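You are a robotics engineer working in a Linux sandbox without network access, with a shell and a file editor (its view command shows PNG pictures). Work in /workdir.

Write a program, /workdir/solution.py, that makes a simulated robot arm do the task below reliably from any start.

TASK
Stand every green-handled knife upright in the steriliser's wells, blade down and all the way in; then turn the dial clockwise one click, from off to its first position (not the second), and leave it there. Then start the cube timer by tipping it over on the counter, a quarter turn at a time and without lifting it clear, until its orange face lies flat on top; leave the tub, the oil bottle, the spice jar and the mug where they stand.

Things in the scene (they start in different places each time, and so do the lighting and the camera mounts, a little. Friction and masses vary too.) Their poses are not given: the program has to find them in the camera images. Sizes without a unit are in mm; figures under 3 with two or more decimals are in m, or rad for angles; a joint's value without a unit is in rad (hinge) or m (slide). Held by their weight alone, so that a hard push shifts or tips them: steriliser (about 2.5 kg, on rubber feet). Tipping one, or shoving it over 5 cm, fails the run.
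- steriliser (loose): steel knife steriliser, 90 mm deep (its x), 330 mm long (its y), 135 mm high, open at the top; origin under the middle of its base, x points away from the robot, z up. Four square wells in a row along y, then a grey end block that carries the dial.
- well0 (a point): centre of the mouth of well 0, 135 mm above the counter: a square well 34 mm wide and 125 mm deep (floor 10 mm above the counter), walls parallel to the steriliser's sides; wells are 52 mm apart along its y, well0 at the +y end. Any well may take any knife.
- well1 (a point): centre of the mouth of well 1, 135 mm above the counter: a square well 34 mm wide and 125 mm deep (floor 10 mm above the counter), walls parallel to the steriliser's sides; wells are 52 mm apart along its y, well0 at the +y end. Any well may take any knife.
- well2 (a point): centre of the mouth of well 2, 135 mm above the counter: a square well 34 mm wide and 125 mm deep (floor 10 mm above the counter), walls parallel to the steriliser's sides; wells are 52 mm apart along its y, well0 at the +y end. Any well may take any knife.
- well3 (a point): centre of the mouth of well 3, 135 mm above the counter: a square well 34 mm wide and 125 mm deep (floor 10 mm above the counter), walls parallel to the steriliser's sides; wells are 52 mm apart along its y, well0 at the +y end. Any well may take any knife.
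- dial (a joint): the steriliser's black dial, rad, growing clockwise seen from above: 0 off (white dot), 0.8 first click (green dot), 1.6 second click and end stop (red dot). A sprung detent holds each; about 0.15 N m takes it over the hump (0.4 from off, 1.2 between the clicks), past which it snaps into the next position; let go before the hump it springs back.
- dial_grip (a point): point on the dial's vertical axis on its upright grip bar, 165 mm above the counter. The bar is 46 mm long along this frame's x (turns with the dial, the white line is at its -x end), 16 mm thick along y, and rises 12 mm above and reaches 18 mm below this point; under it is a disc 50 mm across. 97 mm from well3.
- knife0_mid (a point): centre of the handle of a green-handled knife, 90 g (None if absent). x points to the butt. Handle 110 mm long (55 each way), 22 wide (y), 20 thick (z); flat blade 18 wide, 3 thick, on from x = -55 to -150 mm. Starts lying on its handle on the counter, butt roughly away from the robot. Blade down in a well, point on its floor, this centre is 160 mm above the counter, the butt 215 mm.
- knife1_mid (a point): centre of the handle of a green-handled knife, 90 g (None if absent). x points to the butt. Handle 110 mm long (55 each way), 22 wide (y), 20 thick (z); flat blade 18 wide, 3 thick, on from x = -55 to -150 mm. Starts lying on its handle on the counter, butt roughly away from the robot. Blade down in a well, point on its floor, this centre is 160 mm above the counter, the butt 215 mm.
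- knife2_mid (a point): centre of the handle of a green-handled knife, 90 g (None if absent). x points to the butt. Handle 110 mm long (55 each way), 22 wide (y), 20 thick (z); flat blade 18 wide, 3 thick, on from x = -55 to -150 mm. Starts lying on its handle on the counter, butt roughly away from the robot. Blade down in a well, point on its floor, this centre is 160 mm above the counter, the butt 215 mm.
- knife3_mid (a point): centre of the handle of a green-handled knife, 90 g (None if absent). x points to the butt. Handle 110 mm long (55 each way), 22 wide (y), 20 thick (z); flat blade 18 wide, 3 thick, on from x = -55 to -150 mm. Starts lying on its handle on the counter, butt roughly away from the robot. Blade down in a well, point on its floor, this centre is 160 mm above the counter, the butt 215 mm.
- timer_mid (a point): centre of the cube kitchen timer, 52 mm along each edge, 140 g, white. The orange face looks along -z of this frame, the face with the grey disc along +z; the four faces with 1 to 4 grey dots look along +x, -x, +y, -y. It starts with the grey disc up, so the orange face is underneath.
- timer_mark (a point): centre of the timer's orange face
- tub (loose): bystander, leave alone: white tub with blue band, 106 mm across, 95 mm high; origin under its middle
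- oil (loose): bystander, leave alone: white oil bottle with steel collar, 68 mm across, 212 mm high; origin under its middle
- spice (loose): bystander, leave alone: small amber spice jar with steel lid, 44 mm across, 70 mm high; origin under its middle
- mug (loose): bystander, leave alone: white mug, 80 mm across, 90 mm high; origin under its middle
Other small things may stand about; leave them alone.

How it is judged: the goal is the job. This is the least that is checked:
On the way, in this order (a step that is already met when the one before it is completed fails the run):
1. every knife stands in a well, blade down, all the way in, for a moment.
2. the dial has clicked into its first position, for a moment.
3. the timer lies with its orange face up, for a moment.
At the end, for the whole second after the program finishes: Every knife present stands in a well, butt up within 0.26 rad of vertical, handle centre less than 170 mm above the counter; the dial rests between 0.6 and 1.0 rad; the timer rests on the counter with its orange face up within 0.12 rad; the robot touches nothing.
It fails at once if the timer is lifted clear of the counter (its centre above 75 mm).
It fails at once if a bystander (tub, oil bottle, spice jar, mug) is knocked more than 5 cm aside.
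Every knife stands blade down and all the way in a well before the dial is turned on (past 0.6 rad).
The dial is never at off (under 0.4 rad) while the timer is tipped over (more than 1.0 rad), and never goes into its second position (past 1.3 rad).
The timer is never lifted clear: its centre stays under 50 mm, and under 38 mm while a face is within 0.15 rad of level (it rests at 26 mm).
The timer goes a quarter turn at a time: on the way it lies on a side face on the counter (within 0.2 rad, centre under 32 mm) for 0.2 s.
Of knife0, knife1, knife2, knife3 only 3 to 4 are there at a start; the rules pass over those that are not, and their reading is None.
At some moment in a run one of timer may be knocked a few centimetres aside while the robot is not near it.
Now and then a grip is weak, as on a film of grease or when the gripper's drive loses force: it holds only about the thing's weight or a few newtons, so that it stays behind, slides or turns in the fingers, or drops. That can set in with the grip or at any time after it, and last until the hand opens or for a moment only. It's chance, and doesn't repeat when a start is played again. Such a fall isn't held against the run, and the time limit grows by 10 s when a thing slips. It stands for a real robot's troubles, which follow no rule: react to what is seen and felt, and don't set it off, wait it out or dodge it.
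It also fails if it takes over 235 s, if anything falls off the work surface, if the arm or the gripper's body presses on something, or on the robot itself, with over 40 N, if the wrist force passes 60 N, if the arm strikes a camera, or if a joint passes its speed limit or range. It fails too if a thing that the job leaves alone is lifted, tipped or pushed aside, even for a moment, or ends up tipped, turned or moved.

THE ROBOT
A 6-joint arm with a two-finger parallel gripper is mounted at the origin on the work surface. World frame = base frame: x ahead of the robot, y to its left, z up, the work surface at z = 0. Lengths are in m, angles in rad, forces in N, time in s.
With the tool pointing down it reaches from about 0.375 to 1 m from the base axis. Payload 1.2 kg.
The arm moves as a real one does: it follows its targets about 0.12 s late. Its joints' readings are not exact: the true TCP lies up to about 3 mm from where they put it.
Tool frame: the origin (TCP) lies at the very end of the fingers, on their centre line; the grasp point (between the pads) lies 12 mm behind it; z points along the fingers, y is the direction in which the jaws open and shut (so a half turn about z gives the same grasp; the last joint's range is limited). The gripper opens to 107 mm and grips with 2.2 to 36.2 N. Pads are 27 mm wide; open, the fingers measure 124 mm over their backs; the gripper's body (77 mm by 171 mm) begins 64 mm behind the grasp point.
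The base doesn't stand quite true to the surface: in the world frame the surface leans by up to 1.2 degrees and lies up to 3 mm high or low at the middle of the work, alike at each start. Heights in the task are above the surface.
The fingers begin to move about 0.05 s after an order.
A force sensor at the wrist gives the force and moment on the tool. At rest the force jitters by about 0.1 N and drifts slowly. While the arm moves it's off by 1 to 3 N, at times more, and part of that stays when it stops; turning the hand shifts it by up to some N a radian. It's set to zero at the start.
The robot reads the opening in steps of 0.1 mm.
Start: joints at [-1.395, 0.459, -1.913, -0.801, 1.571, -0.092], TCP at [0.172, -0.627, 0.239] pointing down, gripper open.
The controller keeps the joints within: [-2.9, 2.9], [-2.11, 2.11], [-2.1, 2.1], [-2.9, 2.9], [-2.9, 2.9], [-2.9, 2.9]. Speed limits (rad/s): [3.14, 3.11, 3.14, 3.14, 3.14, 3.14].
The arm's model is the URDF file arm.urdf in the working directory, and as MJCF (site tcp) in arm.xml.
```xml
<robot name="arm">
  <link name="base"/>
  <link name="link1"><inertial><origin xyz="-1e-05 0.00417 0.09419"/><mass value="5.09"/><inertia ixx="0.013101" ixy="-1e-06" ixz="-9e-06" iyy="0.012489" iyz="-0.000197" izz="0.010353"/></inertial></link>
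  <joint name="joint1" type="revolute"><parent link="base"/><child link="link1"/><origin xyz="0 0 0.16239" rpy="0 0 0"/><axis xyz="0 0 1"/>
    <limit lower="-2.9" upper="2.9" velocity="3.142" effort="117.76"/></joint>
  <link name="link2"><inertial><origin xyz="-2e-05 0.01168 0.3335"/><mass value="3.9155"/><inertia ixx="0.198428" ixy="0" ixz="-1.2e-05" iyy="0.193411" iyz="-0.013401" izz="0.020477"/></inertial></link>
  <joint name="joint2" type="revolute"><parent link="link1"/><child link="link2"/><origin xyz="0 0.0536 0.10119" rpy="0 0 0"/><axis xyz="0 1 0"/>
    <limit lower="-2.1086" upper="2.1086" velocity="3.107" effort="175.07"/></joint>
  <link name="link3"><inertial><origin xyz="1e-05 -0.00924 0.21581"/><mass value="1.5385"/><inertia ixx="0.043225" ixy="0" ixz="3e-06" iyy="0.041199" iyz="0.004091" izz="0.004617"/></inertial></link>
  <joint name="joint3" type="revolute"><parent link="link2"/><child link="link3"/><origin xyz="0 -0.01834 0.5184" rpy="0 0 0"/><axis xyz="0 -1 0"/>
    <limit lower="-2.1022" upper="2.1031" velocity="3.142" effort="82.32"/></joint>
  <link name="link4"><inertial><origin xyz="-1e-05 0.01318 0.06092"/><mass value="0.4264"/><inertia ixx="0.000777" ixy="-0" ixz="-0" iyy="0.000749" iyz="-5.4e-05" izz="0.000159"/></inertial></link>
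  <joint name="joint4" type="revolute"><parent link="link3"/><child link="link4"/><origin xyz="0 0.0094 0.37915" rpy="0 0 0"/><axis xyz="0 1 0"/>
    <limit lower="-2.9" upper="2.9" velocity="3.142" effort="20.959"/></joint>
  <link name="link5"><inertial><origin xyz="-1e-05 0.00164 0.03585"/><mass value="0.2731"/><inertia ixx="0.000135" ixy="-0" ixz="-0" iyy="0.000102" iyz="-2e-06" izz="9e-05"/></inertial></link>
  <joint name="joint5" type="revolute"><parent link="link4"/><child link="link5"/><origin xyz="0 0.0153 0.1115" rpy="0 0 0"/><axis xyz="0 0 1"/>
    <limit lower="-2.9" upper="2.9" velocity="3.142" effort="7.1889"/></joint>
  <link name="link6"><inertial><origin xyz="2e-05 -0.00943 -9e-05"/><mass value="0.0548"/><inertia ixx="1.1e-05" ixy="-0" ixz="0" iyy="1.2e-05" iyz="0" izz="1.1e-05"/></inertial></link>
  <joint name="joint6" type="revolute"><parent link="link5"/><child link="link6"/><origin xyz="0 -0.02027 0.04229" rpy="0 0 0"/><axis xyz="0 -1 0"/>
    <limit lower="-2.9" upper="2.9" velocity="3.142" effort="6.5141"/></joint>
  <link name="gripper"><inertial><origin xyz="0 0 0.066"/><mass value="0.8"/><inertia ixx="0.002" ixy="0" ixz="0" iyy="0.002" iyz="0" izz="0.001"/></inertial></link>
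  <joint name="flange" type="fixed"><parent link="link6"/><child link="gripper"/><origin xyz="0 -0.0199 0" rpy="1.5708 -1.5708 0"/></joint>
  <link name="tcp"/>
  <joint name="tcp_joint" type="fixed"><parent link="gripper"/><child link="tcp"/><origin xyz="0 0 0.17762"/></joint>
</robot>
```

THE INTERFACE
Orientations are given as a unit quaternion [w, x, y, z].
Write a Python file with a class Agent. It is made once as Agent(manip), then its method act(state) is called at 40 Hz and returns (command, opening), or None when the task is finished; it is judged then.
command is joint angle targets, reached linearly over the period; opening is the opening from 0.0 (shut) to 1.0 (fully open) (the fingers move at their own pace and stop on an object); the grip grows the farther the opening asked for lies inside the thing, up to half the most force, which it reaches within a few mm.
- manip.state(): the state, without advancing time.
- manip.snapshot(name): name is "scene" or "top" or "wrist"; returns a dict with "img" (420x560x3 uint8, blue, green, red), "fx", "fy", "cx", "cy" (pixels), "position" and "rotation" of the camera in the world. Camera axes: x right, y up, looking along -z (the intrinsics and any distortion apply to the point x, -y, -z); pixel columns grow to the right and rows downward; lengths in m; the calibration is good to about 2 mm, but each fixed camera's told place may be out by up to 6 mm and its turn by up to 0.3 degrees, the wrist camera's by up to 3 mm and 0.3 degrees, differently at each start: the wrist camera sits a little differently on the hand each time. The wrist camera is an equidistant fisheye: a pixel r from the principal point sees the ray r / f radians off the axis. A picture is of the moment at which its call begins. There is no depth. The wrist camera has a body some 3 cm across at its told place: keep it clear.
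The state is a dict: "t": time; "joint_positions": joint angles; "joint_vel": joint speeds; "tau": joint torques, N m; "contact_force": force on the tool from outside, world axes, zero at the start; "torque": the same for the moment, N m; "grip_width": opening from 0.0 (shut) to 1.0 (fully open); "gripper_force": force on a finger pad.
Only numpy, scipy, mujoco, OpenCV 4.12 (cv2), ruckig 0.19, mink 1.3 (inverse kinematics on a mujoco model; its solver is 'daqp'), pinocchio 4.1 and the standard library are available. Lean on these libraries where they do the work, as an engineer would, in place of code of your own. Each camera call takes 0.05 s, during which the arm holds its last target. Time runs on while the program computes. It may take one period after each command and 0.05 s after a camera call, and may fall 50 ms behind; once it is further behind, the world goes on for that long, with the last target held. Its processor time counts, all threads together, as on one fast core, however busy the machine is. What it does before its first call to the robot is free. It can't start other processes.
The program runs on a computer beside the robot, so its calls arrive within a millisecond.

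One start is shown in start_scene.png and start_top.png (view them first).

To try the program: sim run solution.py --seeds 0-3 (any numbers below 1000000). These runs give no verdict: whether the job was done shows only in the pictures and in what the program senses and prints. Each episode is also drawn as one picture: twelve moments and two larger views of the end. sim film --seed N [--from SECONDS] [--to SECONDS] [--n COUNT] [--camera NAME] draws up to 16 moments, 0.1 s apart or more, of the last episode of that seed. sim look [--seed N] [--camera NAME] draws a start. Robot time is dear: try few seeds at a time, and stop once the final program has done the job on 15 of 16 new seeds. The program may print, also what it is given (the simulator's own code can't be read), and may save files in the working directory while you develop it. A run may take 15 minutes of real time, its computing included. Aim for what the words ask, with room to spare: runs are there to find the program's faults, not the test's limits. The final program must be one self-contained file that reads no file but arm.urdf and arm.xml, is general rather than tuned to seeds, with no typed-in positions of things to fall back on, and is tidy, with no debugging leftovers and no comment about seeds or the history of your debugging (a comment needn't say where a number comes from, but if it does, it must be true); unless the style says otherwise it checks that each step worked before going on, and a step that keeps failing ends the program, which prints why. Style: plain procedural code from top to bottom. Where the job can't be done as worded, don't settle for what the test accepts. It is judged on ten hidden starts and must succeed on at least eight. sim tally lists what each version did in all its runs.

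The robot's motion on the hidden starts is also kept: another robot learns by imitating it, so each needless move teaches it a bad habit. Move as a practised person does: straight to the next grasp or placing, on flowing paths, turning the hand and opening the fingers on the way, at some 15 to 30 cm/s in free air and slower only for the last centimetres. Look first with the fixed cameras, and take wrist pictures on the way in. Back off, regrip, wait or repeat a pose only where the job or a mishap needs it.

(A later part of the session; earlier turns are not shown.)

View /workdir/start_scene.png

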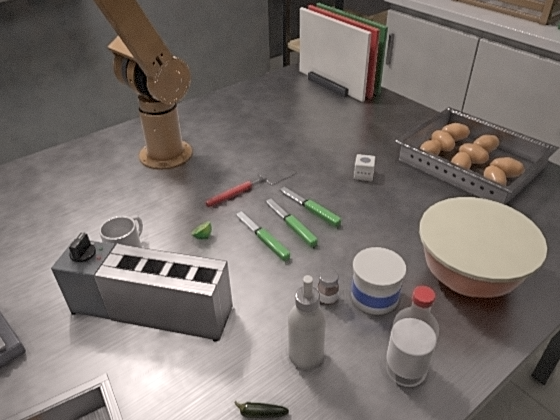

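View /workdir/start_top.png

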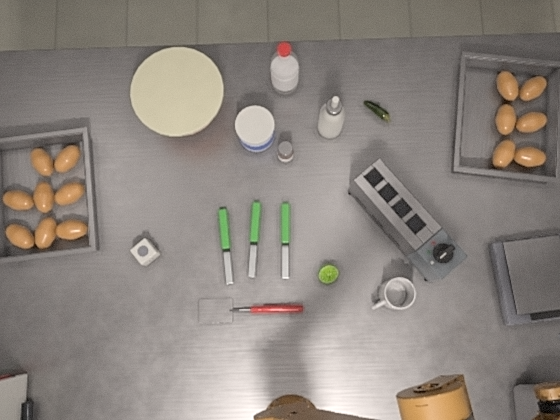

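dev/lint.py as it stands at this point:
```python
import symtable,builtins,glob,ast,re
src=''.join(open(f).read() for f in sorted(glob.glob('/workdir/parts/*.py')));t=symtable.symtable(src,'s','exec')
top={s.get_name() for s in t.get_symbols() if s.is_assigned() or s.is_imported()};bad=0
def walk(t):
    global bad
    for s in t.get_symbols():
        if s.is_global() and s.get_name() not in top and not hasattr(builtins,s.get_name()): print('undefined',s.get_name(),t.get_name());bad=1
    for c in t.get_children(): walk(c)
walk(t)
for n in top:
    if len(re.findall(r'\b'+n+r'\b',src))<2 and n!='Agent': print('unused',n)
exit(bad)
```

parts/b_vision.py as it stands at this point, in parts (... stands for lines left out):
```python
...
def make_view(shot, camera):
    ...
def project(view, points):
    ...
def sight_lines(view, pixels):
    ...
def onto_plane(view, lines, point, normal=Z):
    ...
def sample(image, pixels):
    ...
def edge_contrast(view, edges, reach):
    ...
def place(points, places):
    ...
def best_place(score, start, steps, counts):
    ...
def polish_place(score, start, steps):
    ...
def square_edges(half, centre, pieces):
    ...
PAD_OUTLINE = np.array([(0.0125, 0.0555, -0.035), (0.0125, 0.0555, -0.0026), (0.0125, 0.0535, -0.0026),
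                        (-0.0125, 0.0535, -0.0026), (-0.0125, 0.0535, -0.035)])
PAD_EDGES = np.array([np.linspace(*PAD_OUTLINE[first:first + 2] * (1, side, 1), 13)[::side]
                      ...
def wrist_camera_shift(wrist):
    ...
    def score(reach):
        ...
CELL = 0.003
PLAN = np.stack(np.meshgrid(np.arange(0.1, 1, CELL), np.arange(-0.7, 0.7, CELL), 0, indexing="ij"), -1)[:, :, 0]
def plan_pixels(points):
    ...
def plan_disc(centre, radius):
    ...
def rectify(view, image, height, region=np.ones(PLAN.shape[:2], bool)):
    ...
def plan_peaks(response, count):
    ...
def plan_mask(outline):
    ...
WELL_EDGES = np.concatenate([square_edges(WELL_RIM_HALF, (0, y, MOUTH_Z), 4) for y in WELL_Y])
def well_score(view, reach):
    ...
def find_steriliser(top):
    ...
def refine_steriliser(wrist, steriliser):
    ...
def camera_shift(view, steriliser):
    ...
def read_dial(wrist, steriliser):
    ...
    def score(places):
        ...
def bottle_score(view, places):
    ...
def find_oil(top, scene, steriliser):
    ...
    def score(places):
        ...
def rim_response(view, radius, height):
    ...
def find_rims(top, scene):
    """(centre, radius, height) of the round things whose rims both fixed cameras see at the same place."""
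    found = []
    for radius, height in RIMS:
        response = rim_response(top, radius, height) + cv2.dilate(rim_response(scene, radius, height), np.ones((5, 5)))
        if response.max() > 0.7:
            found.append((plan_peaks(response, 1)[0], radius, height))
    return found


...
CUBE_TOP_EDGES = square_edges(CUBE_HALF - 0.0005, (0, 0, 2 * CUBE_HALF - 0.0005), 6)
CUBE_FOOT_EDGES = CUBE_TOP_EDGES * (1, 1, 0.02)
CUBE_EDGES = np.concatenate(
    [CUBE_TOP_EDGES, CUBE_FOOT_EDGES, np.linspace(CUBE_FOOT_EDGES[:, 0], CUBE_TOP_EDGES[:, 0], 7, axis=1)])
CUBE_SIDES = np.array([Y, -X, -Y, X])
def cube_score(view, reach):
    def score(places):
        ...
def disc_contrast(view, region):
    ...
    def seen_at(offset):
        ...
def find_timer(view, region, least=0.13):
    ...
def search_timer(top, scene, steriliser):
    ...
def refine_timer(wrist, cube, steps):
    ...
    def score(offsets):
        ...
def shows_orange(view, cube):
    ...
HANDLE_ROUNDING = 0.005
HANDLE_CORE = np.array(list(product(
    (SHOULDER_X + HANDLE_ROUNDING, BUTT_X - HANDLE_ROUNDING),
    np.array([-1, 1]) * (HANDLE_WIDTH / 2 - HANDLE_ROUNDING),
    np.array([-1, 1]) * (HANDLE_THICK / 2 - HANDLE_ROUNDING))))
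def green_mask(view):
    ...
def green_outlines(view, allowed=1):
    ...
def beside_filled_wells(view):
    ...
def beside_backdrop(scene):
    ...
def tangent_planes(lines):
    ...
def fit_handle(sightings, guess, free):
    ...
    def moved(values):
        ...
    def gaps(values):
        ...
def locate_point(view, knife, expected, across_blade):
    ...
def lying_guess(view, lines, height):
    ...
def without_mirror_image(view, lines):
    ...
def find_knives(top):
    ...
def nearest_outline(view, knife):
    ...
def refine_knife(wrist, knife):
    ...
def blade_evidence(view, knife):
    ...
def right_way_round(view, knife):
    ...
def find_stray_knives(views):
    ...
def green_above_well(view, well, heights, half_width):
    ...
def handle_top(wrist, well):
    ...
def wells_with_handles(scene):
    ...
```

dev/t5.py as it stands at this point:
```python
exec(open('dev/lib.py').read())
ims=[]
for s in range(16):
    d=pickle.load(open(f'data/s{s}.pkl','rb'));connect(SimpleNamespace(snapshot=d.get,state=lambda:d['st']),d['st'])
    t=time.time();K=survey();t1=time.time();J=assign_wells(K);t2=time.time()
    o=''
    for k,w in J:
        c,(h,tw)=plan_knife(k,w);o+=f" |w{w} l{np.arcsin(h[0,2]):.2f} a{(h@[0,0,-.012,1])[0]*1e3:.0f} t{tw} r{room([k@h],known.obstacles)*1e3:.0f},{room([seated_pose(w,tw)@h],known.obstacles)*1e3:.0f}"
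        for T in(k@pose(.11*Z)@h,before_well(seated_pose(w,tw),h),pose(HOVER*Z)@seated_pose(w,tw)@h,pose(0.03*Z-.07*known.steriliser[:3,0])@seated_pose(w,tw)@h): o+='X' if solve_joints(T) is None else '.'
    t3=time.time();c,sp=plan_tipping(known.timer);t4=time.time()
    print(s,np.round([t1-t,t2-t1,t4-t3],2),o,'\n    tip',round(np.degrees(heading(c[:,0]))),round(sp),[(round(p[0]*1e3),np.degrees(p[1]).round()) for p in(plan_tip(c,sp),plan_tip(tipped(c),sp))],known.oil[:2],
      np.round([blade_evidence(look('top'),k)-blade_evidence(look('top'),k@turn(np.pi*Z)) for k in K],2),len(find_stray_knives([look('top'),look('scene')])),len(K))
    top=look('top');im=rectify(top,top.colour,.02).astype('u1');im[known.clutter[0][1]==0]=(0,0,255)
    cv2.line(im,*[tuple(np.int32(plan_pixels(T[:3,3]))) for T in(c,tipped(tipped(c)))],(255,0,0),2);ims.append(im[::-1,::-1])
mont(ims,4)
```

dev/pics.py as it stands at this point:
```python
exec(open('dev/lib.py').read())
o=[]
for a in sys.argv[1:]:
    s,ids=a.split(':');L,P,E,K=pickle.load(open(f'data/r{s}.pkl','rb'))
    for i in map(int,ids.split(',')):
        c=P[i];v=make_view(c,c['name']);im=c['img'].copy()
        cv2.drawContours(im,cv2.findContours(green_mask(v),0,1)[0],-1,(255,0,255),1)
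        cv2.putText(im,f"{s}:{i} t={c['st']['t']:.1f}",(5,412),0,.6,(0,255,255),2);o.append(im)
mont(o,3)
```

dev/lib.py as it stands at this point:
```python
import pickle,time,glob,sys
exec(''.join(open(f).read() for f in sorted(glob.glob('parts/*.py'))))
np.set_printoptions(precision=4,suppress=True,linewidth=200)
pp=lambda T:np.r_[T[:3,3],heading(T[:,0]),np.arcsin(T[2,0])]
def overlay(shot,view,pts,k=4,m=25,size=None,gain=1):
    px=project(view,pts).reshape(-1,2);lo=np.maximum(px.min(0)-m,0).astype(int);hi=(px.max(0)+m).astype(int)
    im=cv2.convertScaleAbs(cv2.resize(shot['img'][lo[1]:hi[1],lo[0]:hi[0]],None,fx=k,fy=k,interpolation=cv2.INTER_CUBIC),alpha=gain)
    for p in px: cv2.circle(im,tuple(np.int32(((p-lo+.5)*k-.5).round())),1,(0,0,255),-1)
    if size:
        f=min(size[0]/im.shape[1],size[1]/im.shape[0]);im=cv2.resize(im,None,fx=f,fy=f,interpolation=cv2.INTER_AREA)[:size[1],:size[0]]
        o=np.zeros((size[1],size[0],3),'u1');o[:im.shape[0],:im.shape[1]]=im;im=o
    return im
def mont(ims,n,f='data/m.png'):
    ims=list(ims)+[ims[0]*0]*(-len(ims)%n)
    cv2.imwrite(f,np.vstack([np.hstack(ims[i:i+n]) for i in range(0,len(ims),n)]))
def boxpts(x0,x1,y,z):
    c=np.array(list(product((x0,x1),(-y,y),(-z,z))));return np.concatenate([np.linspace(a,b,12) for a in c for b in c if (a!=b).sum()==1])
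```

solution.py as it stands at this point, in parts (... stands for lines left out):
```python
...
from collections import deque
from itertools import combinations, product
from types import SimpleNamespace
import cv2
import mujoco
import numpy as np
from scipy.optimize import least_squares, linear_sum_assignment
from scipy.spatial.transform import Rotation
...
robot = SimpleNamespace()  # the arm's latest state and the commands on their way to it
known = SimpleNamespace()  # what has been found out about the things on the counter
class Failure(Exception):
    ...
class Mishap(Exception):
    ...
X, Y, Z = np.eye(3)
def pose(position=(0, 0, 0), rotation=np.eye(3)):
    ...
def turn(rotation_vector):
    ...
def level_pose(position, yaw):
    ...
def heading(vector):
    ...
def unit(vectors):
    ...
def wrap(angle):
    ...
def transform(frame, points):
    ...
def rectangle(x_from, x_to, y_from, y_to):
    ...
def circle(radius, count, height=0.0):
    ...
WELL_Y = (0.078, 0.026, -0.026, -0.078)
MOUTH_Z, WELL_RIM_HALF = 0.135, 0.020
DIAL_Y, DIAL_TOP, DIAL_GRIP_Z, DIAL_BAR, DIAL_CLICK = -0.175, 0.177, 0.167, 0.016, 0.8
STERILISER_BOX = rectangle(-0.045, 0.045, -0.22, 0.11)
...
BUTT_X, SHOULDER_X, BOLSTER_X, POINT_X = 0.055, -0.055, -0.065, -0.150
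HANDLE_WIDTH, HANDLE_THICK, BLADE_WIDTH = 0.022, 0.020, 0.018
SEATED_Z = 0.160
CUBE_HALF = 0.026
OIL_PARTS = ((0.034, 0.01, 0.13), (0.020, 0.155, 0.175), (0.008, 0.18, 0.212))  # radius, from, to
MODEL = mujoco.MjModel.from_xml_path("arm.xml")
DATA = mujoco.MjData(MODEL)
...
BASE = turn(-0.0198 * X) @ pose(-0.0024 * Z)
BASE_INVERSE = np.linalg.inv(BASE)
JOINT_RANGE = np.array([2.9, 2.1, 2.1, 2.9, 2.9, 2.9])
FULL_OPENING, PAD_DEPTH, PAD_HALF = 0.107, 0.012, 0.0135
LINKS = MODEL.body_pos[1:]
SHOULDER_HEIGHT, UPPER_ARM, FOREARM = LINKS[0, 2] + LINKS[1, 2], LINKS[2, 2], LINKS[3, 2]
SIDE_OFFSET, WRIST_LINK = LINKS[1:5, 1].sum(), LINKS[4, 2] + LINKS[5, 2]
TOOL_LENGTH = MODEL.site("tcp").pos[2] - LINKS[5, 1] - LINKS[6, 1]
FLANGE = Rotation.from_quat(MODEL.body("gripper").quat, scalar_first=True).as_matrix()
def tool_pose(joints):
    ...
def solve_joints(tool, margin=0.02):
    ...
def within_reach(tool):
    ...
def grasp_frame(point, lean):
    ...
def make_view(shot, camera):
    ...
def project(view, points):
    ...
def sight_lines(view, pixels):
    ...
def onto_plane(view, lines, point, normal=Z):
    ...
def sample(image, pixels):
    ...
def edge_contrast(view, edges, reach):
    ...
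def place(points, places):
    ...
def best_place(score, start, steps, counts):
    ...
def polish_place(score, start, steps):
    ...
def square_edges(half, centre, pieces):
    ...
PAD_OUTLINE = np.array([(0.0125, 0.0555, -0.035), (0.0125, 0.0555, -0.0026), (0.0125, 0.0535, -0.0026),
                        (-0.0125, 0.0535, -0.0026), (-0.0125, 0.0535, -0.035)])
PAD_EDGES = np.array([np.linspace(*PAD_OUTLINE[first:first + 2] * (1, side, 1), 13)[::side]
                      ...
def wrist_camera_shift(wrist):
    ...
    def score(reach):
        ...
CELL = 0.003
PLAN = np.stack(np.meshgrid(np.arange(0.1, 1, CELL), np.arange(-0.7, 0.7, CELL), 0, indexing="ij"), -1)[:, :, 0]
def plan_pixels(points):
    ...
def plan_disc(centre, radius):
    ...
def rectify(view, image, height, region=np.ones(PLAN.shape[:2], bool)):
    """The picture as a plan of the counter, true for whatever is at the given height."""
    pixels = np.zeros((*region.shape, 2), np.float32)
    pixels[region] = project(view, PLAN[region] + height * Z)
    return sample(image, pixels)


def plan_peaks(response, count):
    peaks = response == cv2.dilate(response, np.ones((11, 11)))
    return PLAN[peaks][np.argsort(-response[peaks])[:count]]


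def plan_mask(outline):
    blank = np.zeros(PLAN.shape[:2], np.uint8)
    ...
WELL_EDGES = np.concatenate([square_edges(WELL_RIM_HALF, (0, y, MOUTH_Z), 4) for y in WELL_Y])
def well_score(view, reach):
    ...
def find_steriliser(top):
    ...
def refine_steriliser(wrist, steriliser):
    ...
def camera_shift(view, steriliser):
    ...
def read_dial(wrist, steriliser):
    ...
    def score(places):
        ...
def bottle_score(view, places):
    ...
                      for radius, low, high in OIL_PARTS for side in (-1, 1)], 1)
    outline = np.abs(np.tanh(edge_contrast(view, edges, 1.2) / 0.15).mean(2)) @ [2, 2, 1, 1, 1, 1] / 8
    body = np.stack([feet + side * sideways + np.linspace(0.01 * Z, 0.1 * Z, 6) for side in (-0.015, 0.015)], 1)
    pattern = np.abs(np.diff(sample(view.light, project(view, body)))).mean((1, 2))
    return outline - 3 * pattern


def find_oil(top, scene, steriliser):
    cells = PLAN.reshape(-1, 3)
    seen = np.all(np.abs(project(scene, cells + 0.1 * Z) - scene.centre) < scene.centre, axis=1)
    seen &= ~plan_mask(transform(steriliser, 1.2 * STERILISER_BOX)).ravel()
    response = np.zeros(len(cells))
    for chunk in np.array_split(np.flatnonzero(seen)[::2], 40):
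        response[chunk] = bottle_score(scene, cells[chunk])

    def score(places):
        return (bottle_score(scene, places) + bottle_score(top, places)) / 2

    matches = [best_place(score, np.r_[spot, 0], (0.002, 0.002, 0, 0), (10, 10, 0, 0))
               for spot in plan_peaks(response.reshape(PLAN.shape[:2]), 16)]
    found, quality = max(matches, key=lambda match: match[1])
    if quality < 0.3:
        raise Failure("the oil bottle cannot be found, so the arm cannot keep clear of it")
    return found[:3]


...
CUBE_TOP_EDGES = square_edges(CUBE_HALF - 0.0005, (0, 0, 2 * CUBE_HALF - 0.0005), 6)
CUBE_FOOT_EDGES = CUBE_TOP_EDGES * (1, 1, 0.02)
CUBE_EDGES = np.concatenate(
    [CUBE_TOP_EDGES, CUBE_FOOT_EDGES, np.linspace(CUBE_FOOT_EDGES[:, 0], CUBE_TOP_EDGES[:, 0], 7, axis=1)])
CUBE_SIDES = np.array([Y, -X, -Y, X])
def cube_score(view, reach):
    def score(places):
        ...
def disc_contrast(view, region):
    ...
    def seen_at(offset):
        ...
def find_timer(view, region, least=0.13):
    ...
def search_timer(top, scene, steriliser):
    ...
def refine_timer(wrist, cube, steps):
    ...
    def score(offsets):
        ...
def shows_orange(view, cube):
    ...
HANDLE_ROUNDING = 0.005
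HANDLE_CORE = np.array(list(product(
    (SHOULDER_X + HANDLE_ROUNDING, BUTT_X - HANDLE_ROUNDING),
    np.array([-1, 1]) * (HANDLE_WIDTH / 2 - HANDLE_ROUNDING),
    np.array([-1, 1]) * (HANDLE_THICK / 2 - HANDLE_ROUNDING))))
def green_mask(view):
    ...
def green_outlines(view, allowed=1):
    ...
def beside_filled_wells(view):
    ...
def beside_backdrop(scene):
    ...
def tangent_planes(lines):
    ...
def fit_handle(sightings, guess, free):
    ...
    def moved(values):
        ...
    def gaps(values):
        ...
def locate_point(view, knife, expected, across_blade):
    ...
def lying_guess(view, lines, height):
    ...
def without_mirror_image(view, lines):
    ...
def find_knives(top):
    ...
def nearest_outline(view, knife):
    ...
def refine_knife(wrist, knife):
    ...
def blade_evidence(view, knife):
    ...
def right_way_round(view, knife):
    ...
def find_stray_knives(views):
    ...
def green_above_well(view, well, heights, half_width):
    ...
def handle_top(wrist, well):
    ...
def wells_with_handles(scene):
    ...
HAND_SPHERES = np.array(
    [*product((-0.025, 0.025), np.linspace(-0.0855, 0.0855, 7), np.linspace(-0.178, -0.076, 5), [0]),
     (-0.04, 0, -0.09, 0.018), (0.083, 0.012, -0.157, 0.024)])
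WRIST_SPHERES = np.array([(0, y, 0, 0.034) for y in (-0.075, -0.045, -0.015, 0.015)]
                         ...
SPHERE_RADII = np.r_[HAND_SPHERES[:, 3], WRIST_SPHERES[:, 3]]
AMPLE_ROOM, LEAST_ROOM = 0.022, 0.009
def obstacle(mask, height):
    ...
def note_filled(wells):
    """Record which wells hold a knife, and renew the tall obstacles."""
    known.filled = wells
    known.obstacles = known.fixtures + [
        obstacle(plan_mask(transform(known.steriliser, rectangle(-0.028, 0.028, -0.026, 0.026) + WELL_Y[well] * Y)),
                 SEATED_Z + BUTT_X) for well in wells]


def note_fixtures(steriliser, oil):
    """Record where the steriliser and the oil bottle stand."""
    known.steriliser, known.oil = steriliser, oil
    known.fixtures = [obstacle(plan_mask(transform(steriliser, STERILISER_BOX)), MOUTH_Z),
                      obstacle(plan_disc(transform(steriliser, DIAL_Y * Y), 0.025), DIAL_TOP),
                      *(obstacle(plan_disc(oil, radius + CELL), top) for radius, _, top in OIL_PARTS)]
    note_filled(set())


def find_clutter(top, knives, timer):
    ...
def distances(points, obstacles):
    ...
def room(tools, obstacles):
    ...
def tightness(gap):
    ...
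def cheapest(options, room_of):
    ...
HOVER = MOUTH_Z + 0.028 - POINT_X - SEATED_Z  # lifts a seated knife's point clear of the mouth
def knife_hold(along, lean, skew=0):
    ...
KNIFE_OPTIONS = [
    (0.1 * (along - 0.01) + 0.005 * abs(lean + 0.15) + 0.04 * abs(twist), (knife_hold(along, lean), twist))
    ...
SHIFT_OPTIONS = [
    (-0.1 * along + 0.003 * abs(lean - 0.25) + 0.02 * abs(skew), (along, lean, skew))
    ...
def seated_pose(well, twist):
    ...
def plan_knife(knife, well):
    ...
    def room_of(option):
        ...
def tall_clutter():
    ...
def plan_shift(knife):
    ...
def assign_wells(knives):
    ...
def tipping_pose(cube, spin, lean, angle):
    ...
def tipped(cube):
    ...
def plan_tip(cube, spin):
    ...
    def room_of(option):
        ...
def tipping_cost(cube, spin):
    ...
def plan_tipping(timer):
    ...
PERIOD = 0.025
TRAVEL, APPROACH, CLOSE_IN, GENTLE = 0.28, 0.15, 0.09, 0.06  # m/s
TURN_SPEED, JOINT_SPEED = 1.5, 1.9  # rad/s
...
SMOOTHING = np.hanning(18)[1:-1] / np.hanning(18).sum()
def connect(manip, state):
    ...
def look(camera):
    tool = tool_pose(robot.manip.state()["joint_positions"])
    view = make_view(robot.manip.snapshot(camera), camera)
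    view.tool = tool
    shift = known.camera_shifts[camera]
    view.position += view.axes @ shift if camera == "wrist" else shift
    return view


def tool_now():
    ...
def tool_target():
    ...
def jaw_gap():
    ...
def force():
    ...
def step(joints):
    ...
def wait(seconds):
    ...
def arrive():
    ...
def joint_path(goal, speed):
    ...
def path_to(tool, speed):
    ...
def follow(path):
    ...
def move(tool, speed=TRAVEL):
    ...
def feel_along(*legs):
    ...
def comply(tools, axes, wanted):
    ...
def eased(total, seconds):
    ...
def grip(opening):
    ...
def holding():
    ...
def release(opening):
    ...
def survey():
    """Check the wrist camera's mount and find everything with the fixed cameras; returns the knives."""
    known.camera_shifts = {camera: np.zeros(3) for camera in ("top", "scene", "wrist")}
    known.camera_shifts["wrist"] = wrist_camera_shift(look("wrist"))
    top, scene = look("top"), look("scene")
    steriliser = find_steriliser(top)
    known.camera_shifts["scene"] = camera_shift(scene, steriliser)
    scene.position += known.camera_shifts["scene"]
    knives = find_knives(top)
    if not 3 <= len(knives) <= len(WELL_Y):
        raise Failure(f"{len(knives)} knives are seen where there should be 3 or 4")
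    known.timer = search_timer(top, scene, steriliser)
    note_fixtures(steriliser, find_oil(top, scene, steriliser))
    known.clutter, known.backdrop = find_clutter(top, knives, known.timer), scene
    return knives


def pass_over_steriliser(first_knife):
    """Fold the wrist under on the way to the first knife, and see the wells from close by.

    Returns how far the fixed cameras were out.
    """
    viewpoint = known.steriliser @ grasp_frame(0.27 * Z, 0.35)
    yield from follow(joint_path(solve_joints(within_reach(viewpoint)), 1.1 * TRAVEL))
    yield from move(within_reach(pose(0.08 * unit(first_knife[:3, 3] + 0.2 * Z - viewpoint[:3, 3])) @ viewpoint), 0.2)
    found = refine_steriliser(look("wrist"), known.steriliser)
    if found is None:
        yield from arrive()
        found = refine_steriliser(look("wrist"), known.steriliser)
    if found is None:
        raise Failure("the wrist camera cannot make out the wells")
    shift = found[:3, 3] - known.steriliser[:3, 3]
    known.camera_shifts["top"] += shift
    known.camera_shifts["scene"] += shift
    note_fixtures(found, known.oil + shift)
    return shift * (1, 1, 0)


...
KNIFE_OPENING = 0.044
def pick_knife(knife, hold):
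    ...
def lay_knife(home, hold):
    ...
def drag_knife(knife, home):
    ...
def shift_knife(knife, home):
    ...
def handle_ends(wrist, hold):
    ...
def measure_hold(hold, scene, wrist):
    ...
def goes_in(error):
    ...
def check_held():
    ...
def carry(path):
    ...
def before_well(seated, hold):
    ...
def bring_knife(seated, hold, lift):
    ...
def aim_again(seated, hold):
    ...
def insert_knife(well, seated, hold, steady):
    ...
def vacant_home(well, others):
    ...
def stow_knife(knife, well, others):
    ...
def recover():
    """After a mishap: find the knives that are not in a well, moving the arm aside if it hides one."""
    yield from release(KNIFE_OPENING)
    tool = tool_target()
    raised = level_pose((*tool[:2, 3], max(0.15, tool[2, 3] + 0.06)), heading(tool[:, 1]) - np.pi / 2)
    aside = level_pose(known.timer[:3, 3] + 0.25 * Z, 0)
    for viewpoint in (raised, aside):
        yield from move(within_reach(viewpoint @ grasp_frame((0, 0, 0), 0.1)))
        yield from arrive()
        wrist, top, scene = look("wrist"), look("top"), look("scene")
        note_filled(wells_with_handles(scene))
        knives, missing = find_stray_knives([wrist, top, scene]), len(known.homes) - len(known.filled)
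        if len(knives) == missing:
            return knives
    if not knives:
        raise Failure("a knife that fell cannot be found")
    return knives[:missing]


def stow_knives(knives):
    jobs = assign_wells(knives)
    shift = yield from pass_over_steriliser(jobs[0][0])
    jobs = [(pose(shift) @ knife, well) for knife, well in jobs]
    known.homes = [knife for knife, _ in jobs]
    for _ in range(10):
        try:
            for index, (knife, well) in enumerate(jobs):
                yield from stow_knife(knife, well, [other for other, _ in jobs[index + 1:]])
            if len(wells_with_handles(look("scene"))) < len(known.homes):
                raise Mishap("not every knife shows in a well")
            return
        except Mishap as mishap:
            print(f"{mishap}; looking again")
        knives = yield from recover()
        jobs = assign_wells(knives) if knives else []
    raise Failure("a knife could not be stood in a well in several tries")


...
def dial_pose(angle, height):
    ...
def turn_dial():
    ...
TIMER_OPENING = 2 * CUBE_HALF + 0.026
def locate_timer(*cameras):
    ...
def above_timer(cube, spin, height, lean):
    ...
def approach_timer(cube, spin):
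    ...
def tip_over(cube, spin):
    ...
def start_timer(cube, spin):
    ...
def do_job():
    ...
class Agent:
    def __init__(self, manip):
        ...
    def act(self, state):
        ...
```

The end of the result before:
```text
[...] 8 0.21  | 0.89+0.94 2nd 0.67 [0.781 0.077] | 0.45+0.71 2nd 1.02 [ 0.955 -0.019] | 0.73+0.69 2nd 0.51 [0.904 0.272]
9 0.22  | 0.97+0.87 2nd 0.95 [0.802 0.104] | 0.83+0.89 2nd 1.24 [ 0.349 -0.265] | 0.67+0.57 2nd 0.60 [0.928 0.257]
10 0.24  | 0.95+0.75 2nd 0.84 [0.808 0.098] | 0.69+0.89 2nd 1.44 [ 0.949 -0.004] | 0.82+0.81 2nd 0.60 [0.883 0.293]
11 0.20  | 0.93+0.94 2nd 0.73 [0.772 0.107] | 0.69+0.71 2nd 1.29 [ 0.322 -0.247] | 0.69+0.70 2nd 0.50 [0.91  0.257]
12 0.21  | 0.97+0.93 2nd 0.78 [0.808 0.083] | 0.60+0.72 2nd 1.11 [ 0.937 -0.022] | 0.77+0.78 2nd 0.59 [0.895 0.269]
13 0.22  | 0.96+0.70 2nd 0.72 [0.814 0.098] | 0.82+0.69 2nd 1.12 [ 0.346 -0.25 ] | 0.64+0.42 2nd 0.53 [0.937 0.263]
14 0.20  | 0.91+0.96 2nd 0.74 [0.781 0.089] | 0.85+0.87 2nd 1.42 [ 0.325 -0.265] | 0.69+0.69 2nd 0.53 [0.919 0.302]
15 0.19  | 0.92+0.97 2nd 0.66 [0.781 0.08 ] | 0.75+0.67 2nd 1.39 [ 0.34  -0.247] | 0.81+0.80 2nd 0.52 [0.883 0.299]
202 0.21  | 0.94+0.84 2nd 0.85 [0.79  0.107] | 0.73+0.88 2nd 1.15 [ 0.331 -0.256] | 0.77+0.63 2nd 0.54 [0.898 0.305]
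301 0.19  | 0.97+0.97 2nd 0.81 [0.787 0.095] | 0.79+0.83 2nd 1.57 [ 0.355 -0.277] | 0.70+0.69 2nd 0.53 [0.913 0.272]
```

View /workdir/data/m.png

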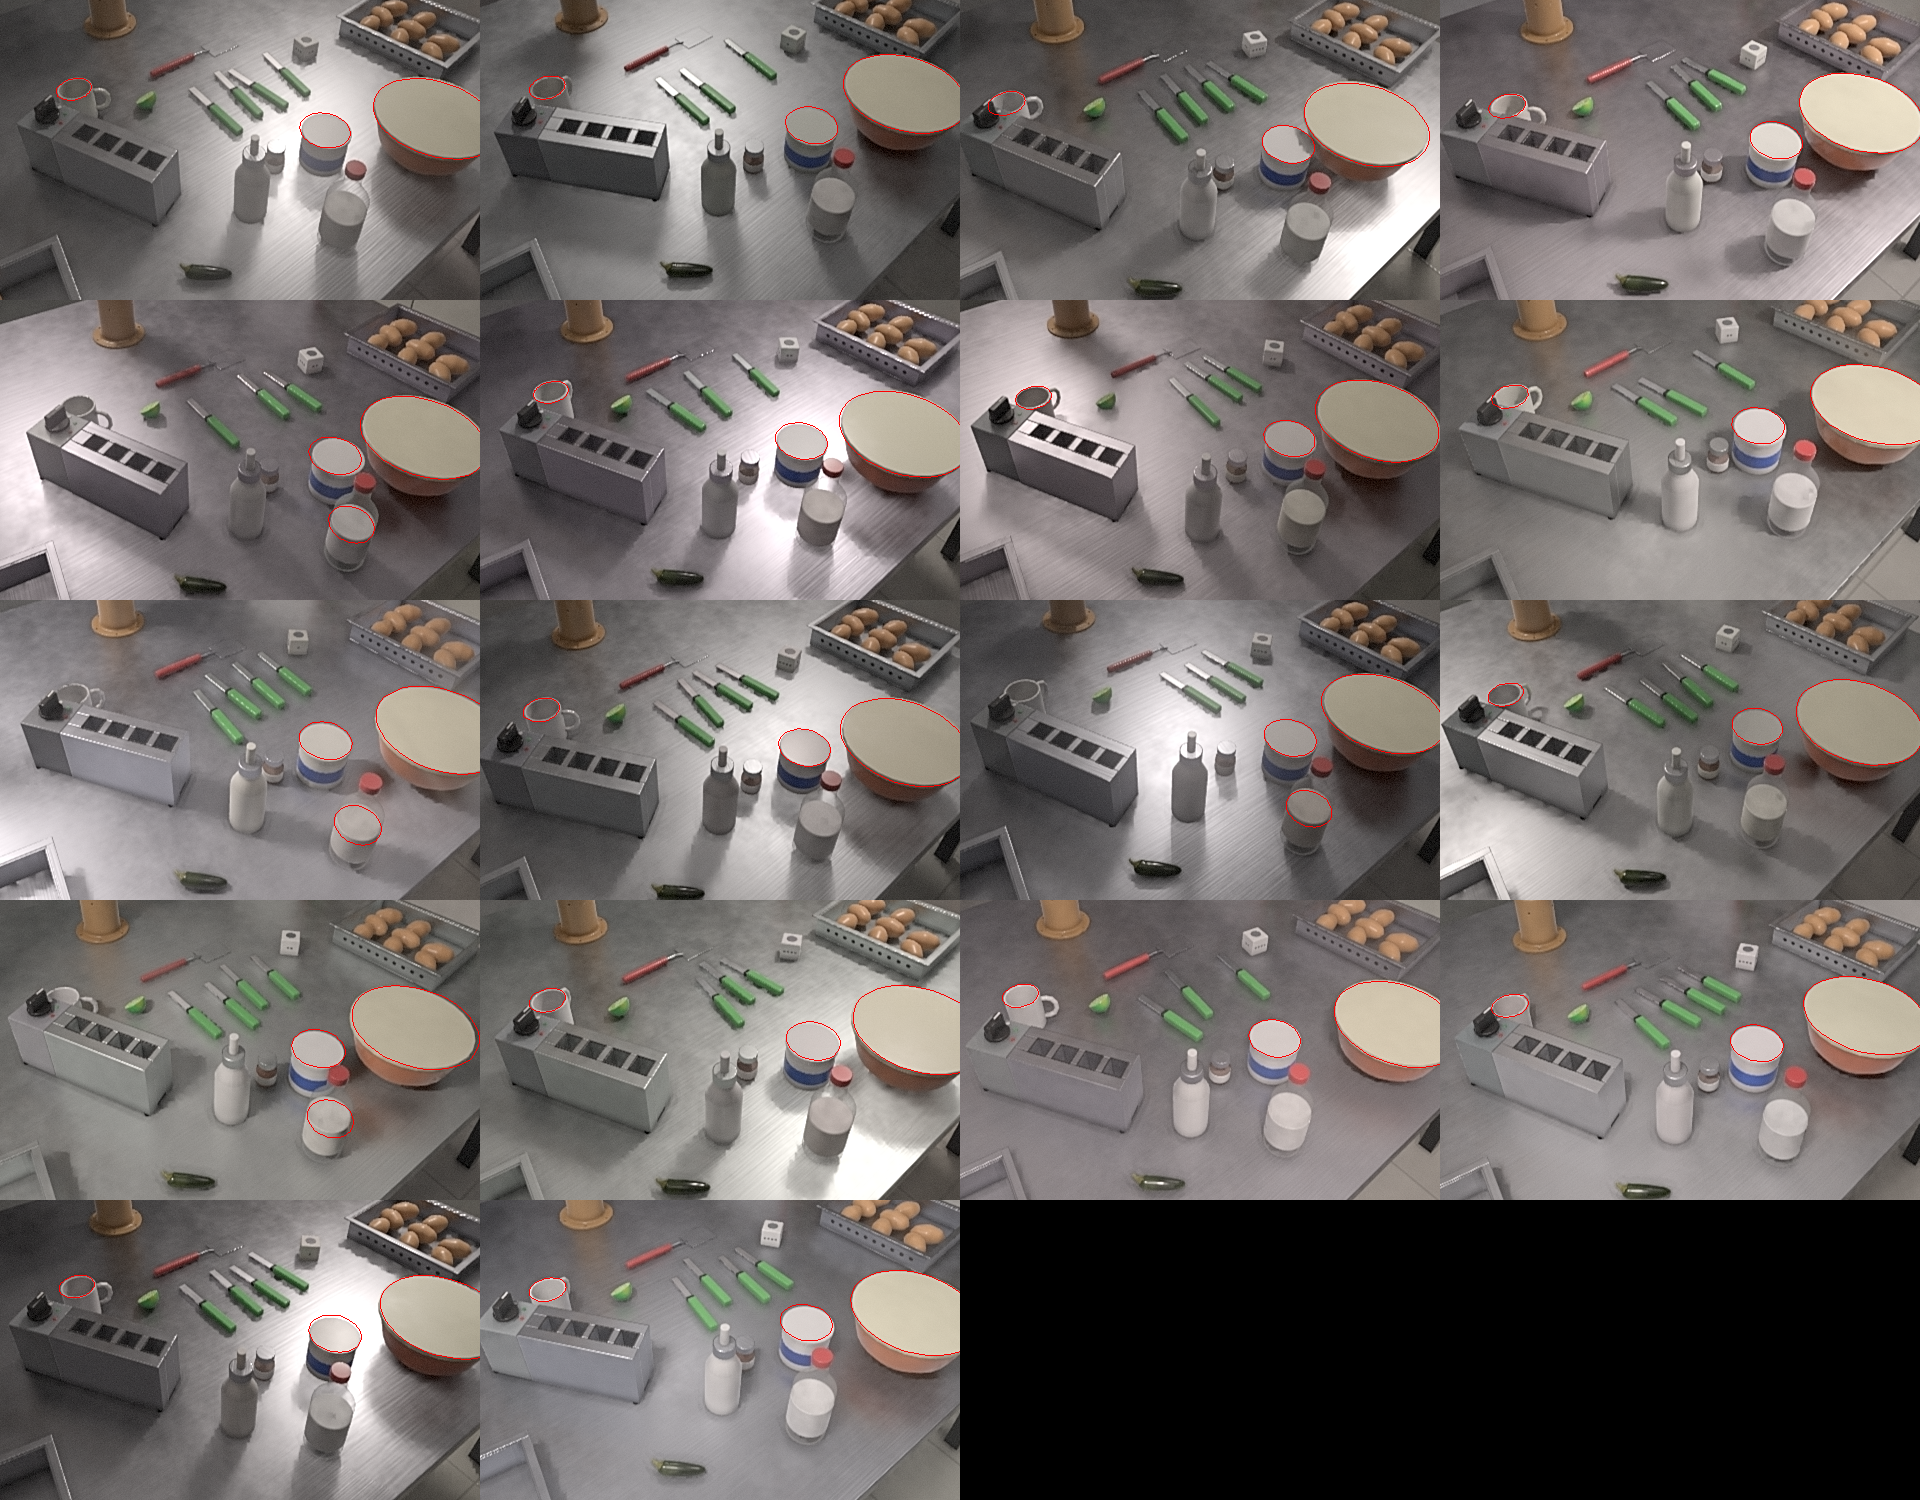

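```bash
cd /workdir && python - <<'E'
exec(open('dev/ed.py').read())
sub('b','''        if response.max() > 0.7:
            found.append((plan_peaks(response, 1)[0], radius, height))
''','''        found += [(centre, radius, height) for centre in plan_peaks(response, 2, least=0.95)]
''')
sub('b','''def plan_peaks(response, count):
    peaks = response == cv2.dilate(response, np.ones((11, 11)))''','''def plan_peaks(response, count, least=-np.inf):
    peaks = (response == cv2.dilate(response, np.ones((11, 11)))) & (response > least)''')
sub('b','''def find_oil(top, scene, steriliser):
''','''def find_oil(top, scene, steriliser):
    """(centre, radius, height) of the bottle's body, collar and spout."""
''')
sub('b','''keep clear of it")
    return found[:3]''','''keep clear of it")
    return [(found[:3], radius, height) for radius, _, height in OIL_PARTS]''')
sub('c','''def note_fixtures(steriliser, oil):
    """Record where the steriliser and the oil bottle stand."""
    known.steriliser, known.oil = steriliser, oil''','''def note_fixtures(steriliser, bystanders):
    """Record where the steriliser and the tall bystanders stand."""
    known.steriliser, known.bystanders = steriliser, bystanders''')
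sub('c','*(obstacle(plan_disc(oil, radius + CELL), top) for radius, _, top in OIL_PARTS)]','*(obstacle(plan_disc(centre, radius + CELL), height) for centre, radius, height in bystanders)]')
sub('e','find_oil(top, scene, steriliser))','find_oil(top, scene, steriliser) + find_rims(top, scene))')
sub('e','note_fixtures(found, known.oil + shift)','note_fixtures(found, [(centre + shift, *size) for centre, *size in known.bystanders])')
sub('e','''            if len(wells_with_handles(look("scene"))) < len(known.homes):
                raise Mishap("not every knife shows in a well")
''','')
sub('e','note_filled(wells_with_handles(scene))','note_filled(known.filled | wells_with_handles(scene))  # a knife may have dropped into its well')
E
python dev/lint.py; sed -i 's/known.oil\[:2\]/len(known.bystanders)/' dev/t5.py; python dev/t5.py
cat > dev/t33.py <<'E'
exec(open('dev/lib.py').read())
np.set_printoptions(precision=1)
for s in '0 1 3 4 5 6 9 10 11 12 13 14 15 202'.split():
    L,P,E,K=pickle.load(open(f'data/r{s}.pkl','rb'));t=np.array([l['t'] for l in L]);C=[]
    d={p['name']:p for p in P[:3]};V=[make_view(d[n],n) for n in('top','scene')]
    for v in V:v.position+=K['camera_shifts'][v.camera]
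    R=find_rims(*V);O=[[obstacle(plan_disc(c,r),h) for c,r,h in R if h==H] for _,H in RIMS]
    for l in L:
        tool=tool_pose(l['joint_positions']);link=BASE@pose(DATA.body("link4").xpos,DATA.body("link4").xmat.reshape(3,3))
        c=np.r_[transform(tool,HAND_SPHERES[:,:3]),transform(link,WRIST_SPHERES[:,:3])];C.append([(distances(c,o)-SPHERE_RADII).min() for o in O])
    C=np.array(C);print(s,'tub,mug,bowl',C.min(0)*1e3,t[C.argmin(0)],[tuple(map(int,c[:2]*1e3)) for c,r,h in R])
im=cv2.imread('data/se_scene_412.png')[:,600:];v=make_view(dict(d['scene'],img=im),'scene');b,g,r=cv2.split(v.colour);e=g-np.maximum(r,b)
s=np.s_[220:320,130:280];print(v.colour[262:290:4,183].round(),v.colour[278:300:4,233].round())
cv2.imwrite('data/m.png',cv2.resize(np.hstack([im[s]]+[cv2.cvtColor(np.uint8(x[s]),8) for x in(np.clip(e*10,0,255),green_mask(v)*255)]),None,fx=3,fy=3))
E
python dev/t33.py
```

View /workdir/data/m.png

```text
0 [0.65 0.08 0.17]  |w0 l-0.01 a10 t0 r22,22.... |w1 l-0.15 a10 t0 r22,22.... |w2 l-0.15 a10 t0 r22,22.... |w3 l-0.15 a10 t0 r22,22...X 
    tip -97 0 [(5, array([25., 78.])), (5, array([25., 78.]))] 7 [1.52 1.65 1.59 1.46] 4 4
1 [0.71 0.14 0.17]  |w0 l-0.08 a10 t0 r22,22.... |w2 l-0.29 a10 t0 r22,22...X |w1 l-0.15 a10 t0 r22,22...X 
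    tip -79 3 [(7, array([25., 78.])), (4, array([35., 78.]))] 7 [1.14 1.32 1.21] 3 3
2 [0.58 0.07 0.22]  |w0 l-0.08 a10 t0 r22,22.... |w1 l-0.15 a10 t0 r22,22.... |w3 l-0.29 a10 t0 r22,22...X |w2 l-0.15 a10 t0 r22,22.... 
    tip -111 0 [(8, array([15., 68.])), (5, array([25., 78.]))] 7 [1.34 1.59 1.65 1.74] 4 4
3 [0.61 0.08 0.17]  |w0 l-0.15 a10 t0 r22,22.... |w1 l-0.15 a10 t0 r22,22.... |w2 l-0.22 a10 t0 r22,22...X 
    tip -89 0 [(8, array([15., 68.])), (5, array([25., 78.]))] 7 [1.93 1.96 1.89] 3 3
4 [0.62 0.05 0.15]  |w0 l-0.01 a10 t0 r22,22.... |w1 l-0.15 a10 t0 r22,22.... |w2 l-0.15 a10 t0 r22,22.... 
    tip 164 0 [(5, array([25., 78.])), (1, array([35., 88.]))] 7 [1.13 1.5  1.24] 3 3
5 [0.61 0.02 0.2 ]  |w0 l-0.15 a10 t0 r22,22.... |w1 l-0.15 a10 t0 r22,22.... |w2 l-0.15 a10 t0 r22,22.... 
    tip -126 0 [(10, array([15., 68.])), (12, array([15., 58.]))] 7 [1.7  1.78 1.73] 3 3
6 [0.67 0.01 0.2 ]  |w0 l-0.15 a10 t0 r22,22.... |w1 l-0.15 a10 t0 r22,22.... |w2 l-0.15 a10 t0 r22,22.... 
    tip -47 3 [(6, array([55., 78.])), (5, array([55., 78.]))] 7 [0.95 1.03 1.03] 3 3
7 [0.62 0.01 0.12]  |w0 l-0.15 a10 t0 r22,22.... |w1 l-0.15 a10 t0 r22,22.... |w2 l-0.15 a10 t0 r22,22.... 
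    tip 148 0 [(1, array([35., 88.])), (1, array([35., 88.]))] 7 [1.99 1.97 1.89] 3 3
8 [0.62 0.16 0.12]  |w0 l-0.01 a10 t0 r22,22.... |w3 l-0.36 a35 t0 r22,22X..X |w1 l-0.15 a10 t0 r22,22.... |w2 l-0.29 a10 t0 r22,22...X 
    tip 143 0 [(1, array([45., 88.])), (1, array([45., 88.]))] 7 [1.59 1.39 1.74 1.53] 4 4
9 [0.66 0.12 0.21]  |w0 l0.06 a10 t0 r22,22.... |w1 l-0.15 a10 t0 r22,22.... |w2 l-0.15 a10 t0 r22,22...X |w3 l-0.22 a10 t0 r22,22...X 
    tip -70 3 [(19, array([15., 58.])), (1, array([45., 88.]))] 7 [1.53 1.53 1.77 1.63] 4 4
10 [0.67 0.01 0.16]  |w0 l-0.15 a10 t0 r22,22.... |w1 l-0.15 a10 t0 r22,22.... |w2 l-0.15 a10 t0 r22,22.... 
    tip 129 0 [(10, array([55., 78.])), (1, array([45., 88.]))] 7 [1.51 1.46 1.55] 3 3
11 [0.64 0.05 0.13]  |w0 l-0.15 a10 t0 r22,22.... |w1 l-0.15 a10 t0 r22,22.... |w3 l-0.36 a10 t0 r22,22X..X |w2 l-0.15 a10 t0 r22,22...X 
    tip -74 0 [(1, array([35., 88.])), (4, array([35., 78.]))] 7 [1.28 1.55 1.28 1.63] 4 4
12 [0.63 0.13 0.13]  |w0 l-0.01 a10 t0 r22,22.... |w1 l-0.15 a10 t0 r22,22.... |w3 l-0.36 a10 t0 r22,22.... |w2 l-0.15 a10 t0 r22,22...X 
    tip 136 0 [(1, array([45., 88.])), (1, array([45., 88.]))] 7 [1.85 1.75 1.93 1.83] 4 4
13 [0.67 0.01 0.24]  |w0 l-0.15 a10 t0 r22,22.... |w1 l-0.15 a10 t0 r22,22.... |w2 l-0.15 a10 t0 r22,22.... 
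    tip -145 3 [(12, array([ 5., 58.])), (12, array([15., 58.]))] 7 [1.6  1.71 1.55] 3 3
14 [0.63 0.07 0.16]  |w0 l-0.01 a10 t0 r22,22.... |w1 l-0.15 a10 t0 r22,22.... |w2 l-0.15 a10 t0 r22,22.... 
    tip 170 0 [(5, array([25., 78.])), (1, array([35., 88.]))] 7 [1.68 1.86 1.58] 3 3
15 [0.6  0.05 0.21]  |w0 l-0.01 a10 t0 r22,22.... |w1 l-0.15 a10 t0 r22,22.... |w2 l-0.15 a10 t0 r22,22.... |w3 l-0.15 a10 t0 r22,22...X 
    tip -60 3 [(8, array([35., 68.])), (4, array([45., 78.]))] 7 [1.65 1.58 1.6  1.63] 4 4
0 tub,mug,bowl [69.7 89.7 49.3] [12.8 33.8 28.6] [(784, 95), (322, -261), (943, -30), (910, 287)]
1 tub,mug,bowl [  6.7 100.5  36.6] [41.3 25.2 20.5] [(799, 98), (325, -261), (943, -9), (874, 302)]
3 tub,mug,bowl [63.8 76.1 31.5] [42.3 26.6 21.4] [(805, 104), (355, -279), (952, -15), (871, 290)]
4 tub,mug,bowl [ 71.8 103.1  32.7] [16.7 33.3 42.1] [(814, 86), (946, -12), (358, -279), (889, 254)]
5 tub,mug,bowl [ 73.7 117.5  63.8] [13.1 25.8 20.8] [(799, 83), (322, -258), (940, -12), (922, 245)]
6 tub,mug,bowl [ 55.2  95.4 -19.5] [42.1 28.2 42.1] [(790, 101), (352, -276), (931, -6), (871, 272)]
9 tub,mug,bowl [ 4.6 81.6 46.4] [46.6 33.9 28.9] [(796, 98), (733, 584), (343, -270), (937, -15), (925, 251)]
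10 tub,mug,bowl [ 15.7 112.7   7.1] [44.8 27.3 44.7] [(811, 89), (952, -12), (343, -288), (889, 287)]
11 tub,mug,bowl [26.2 76.8 38.9] [50.  25.4 20.5] [(778, 101), (331, -252), (919, -33), (919, 254)]
12 tub,mug,bowl [45.7 77.  17.2] [20.4 25.2 49.4] [(808, 71), (937, -33), (343, -267), (895, 257)]
13 tub,mug,bowl [ -3.4 105.5   1. ] [42.2 26.6 42.1] [(808, 89), (343, -255), (949, -24), (928, 254)]
14 tub,mug,bowl [ 68.9 116.1  47.9] [13.2 26.  35.1] [(778, 80), (322, -276), (922, -30), (916, 293)]
15 tub,mug,bowl [68.7 75.  49.2] [13.2 34.  28.9] [(778, 80), (940, -24), (337, -249), (883, 299)]
202 tub,mug,bowl [28.6 83.5 51.5] [13.1 17.6 44. ] [(787, 107), (325, -258), (901, -39), (892, 302)]
[[ 82.  95.  83.]
 [ 83.  95.  84.]
 [ 84.  96.  85.]
 [ 81.  93.  83.]
 [ 76.  86.  77.]
 [ 68.  73.  70.]
 [150. 151. 149.]] [[116. 122. 117.]
 [114. 121. 115.]
 [112. 119. 112.]
 [111. 119. 112.]
 [108. 114. 109.]
 [100. 104. 101.]]
```

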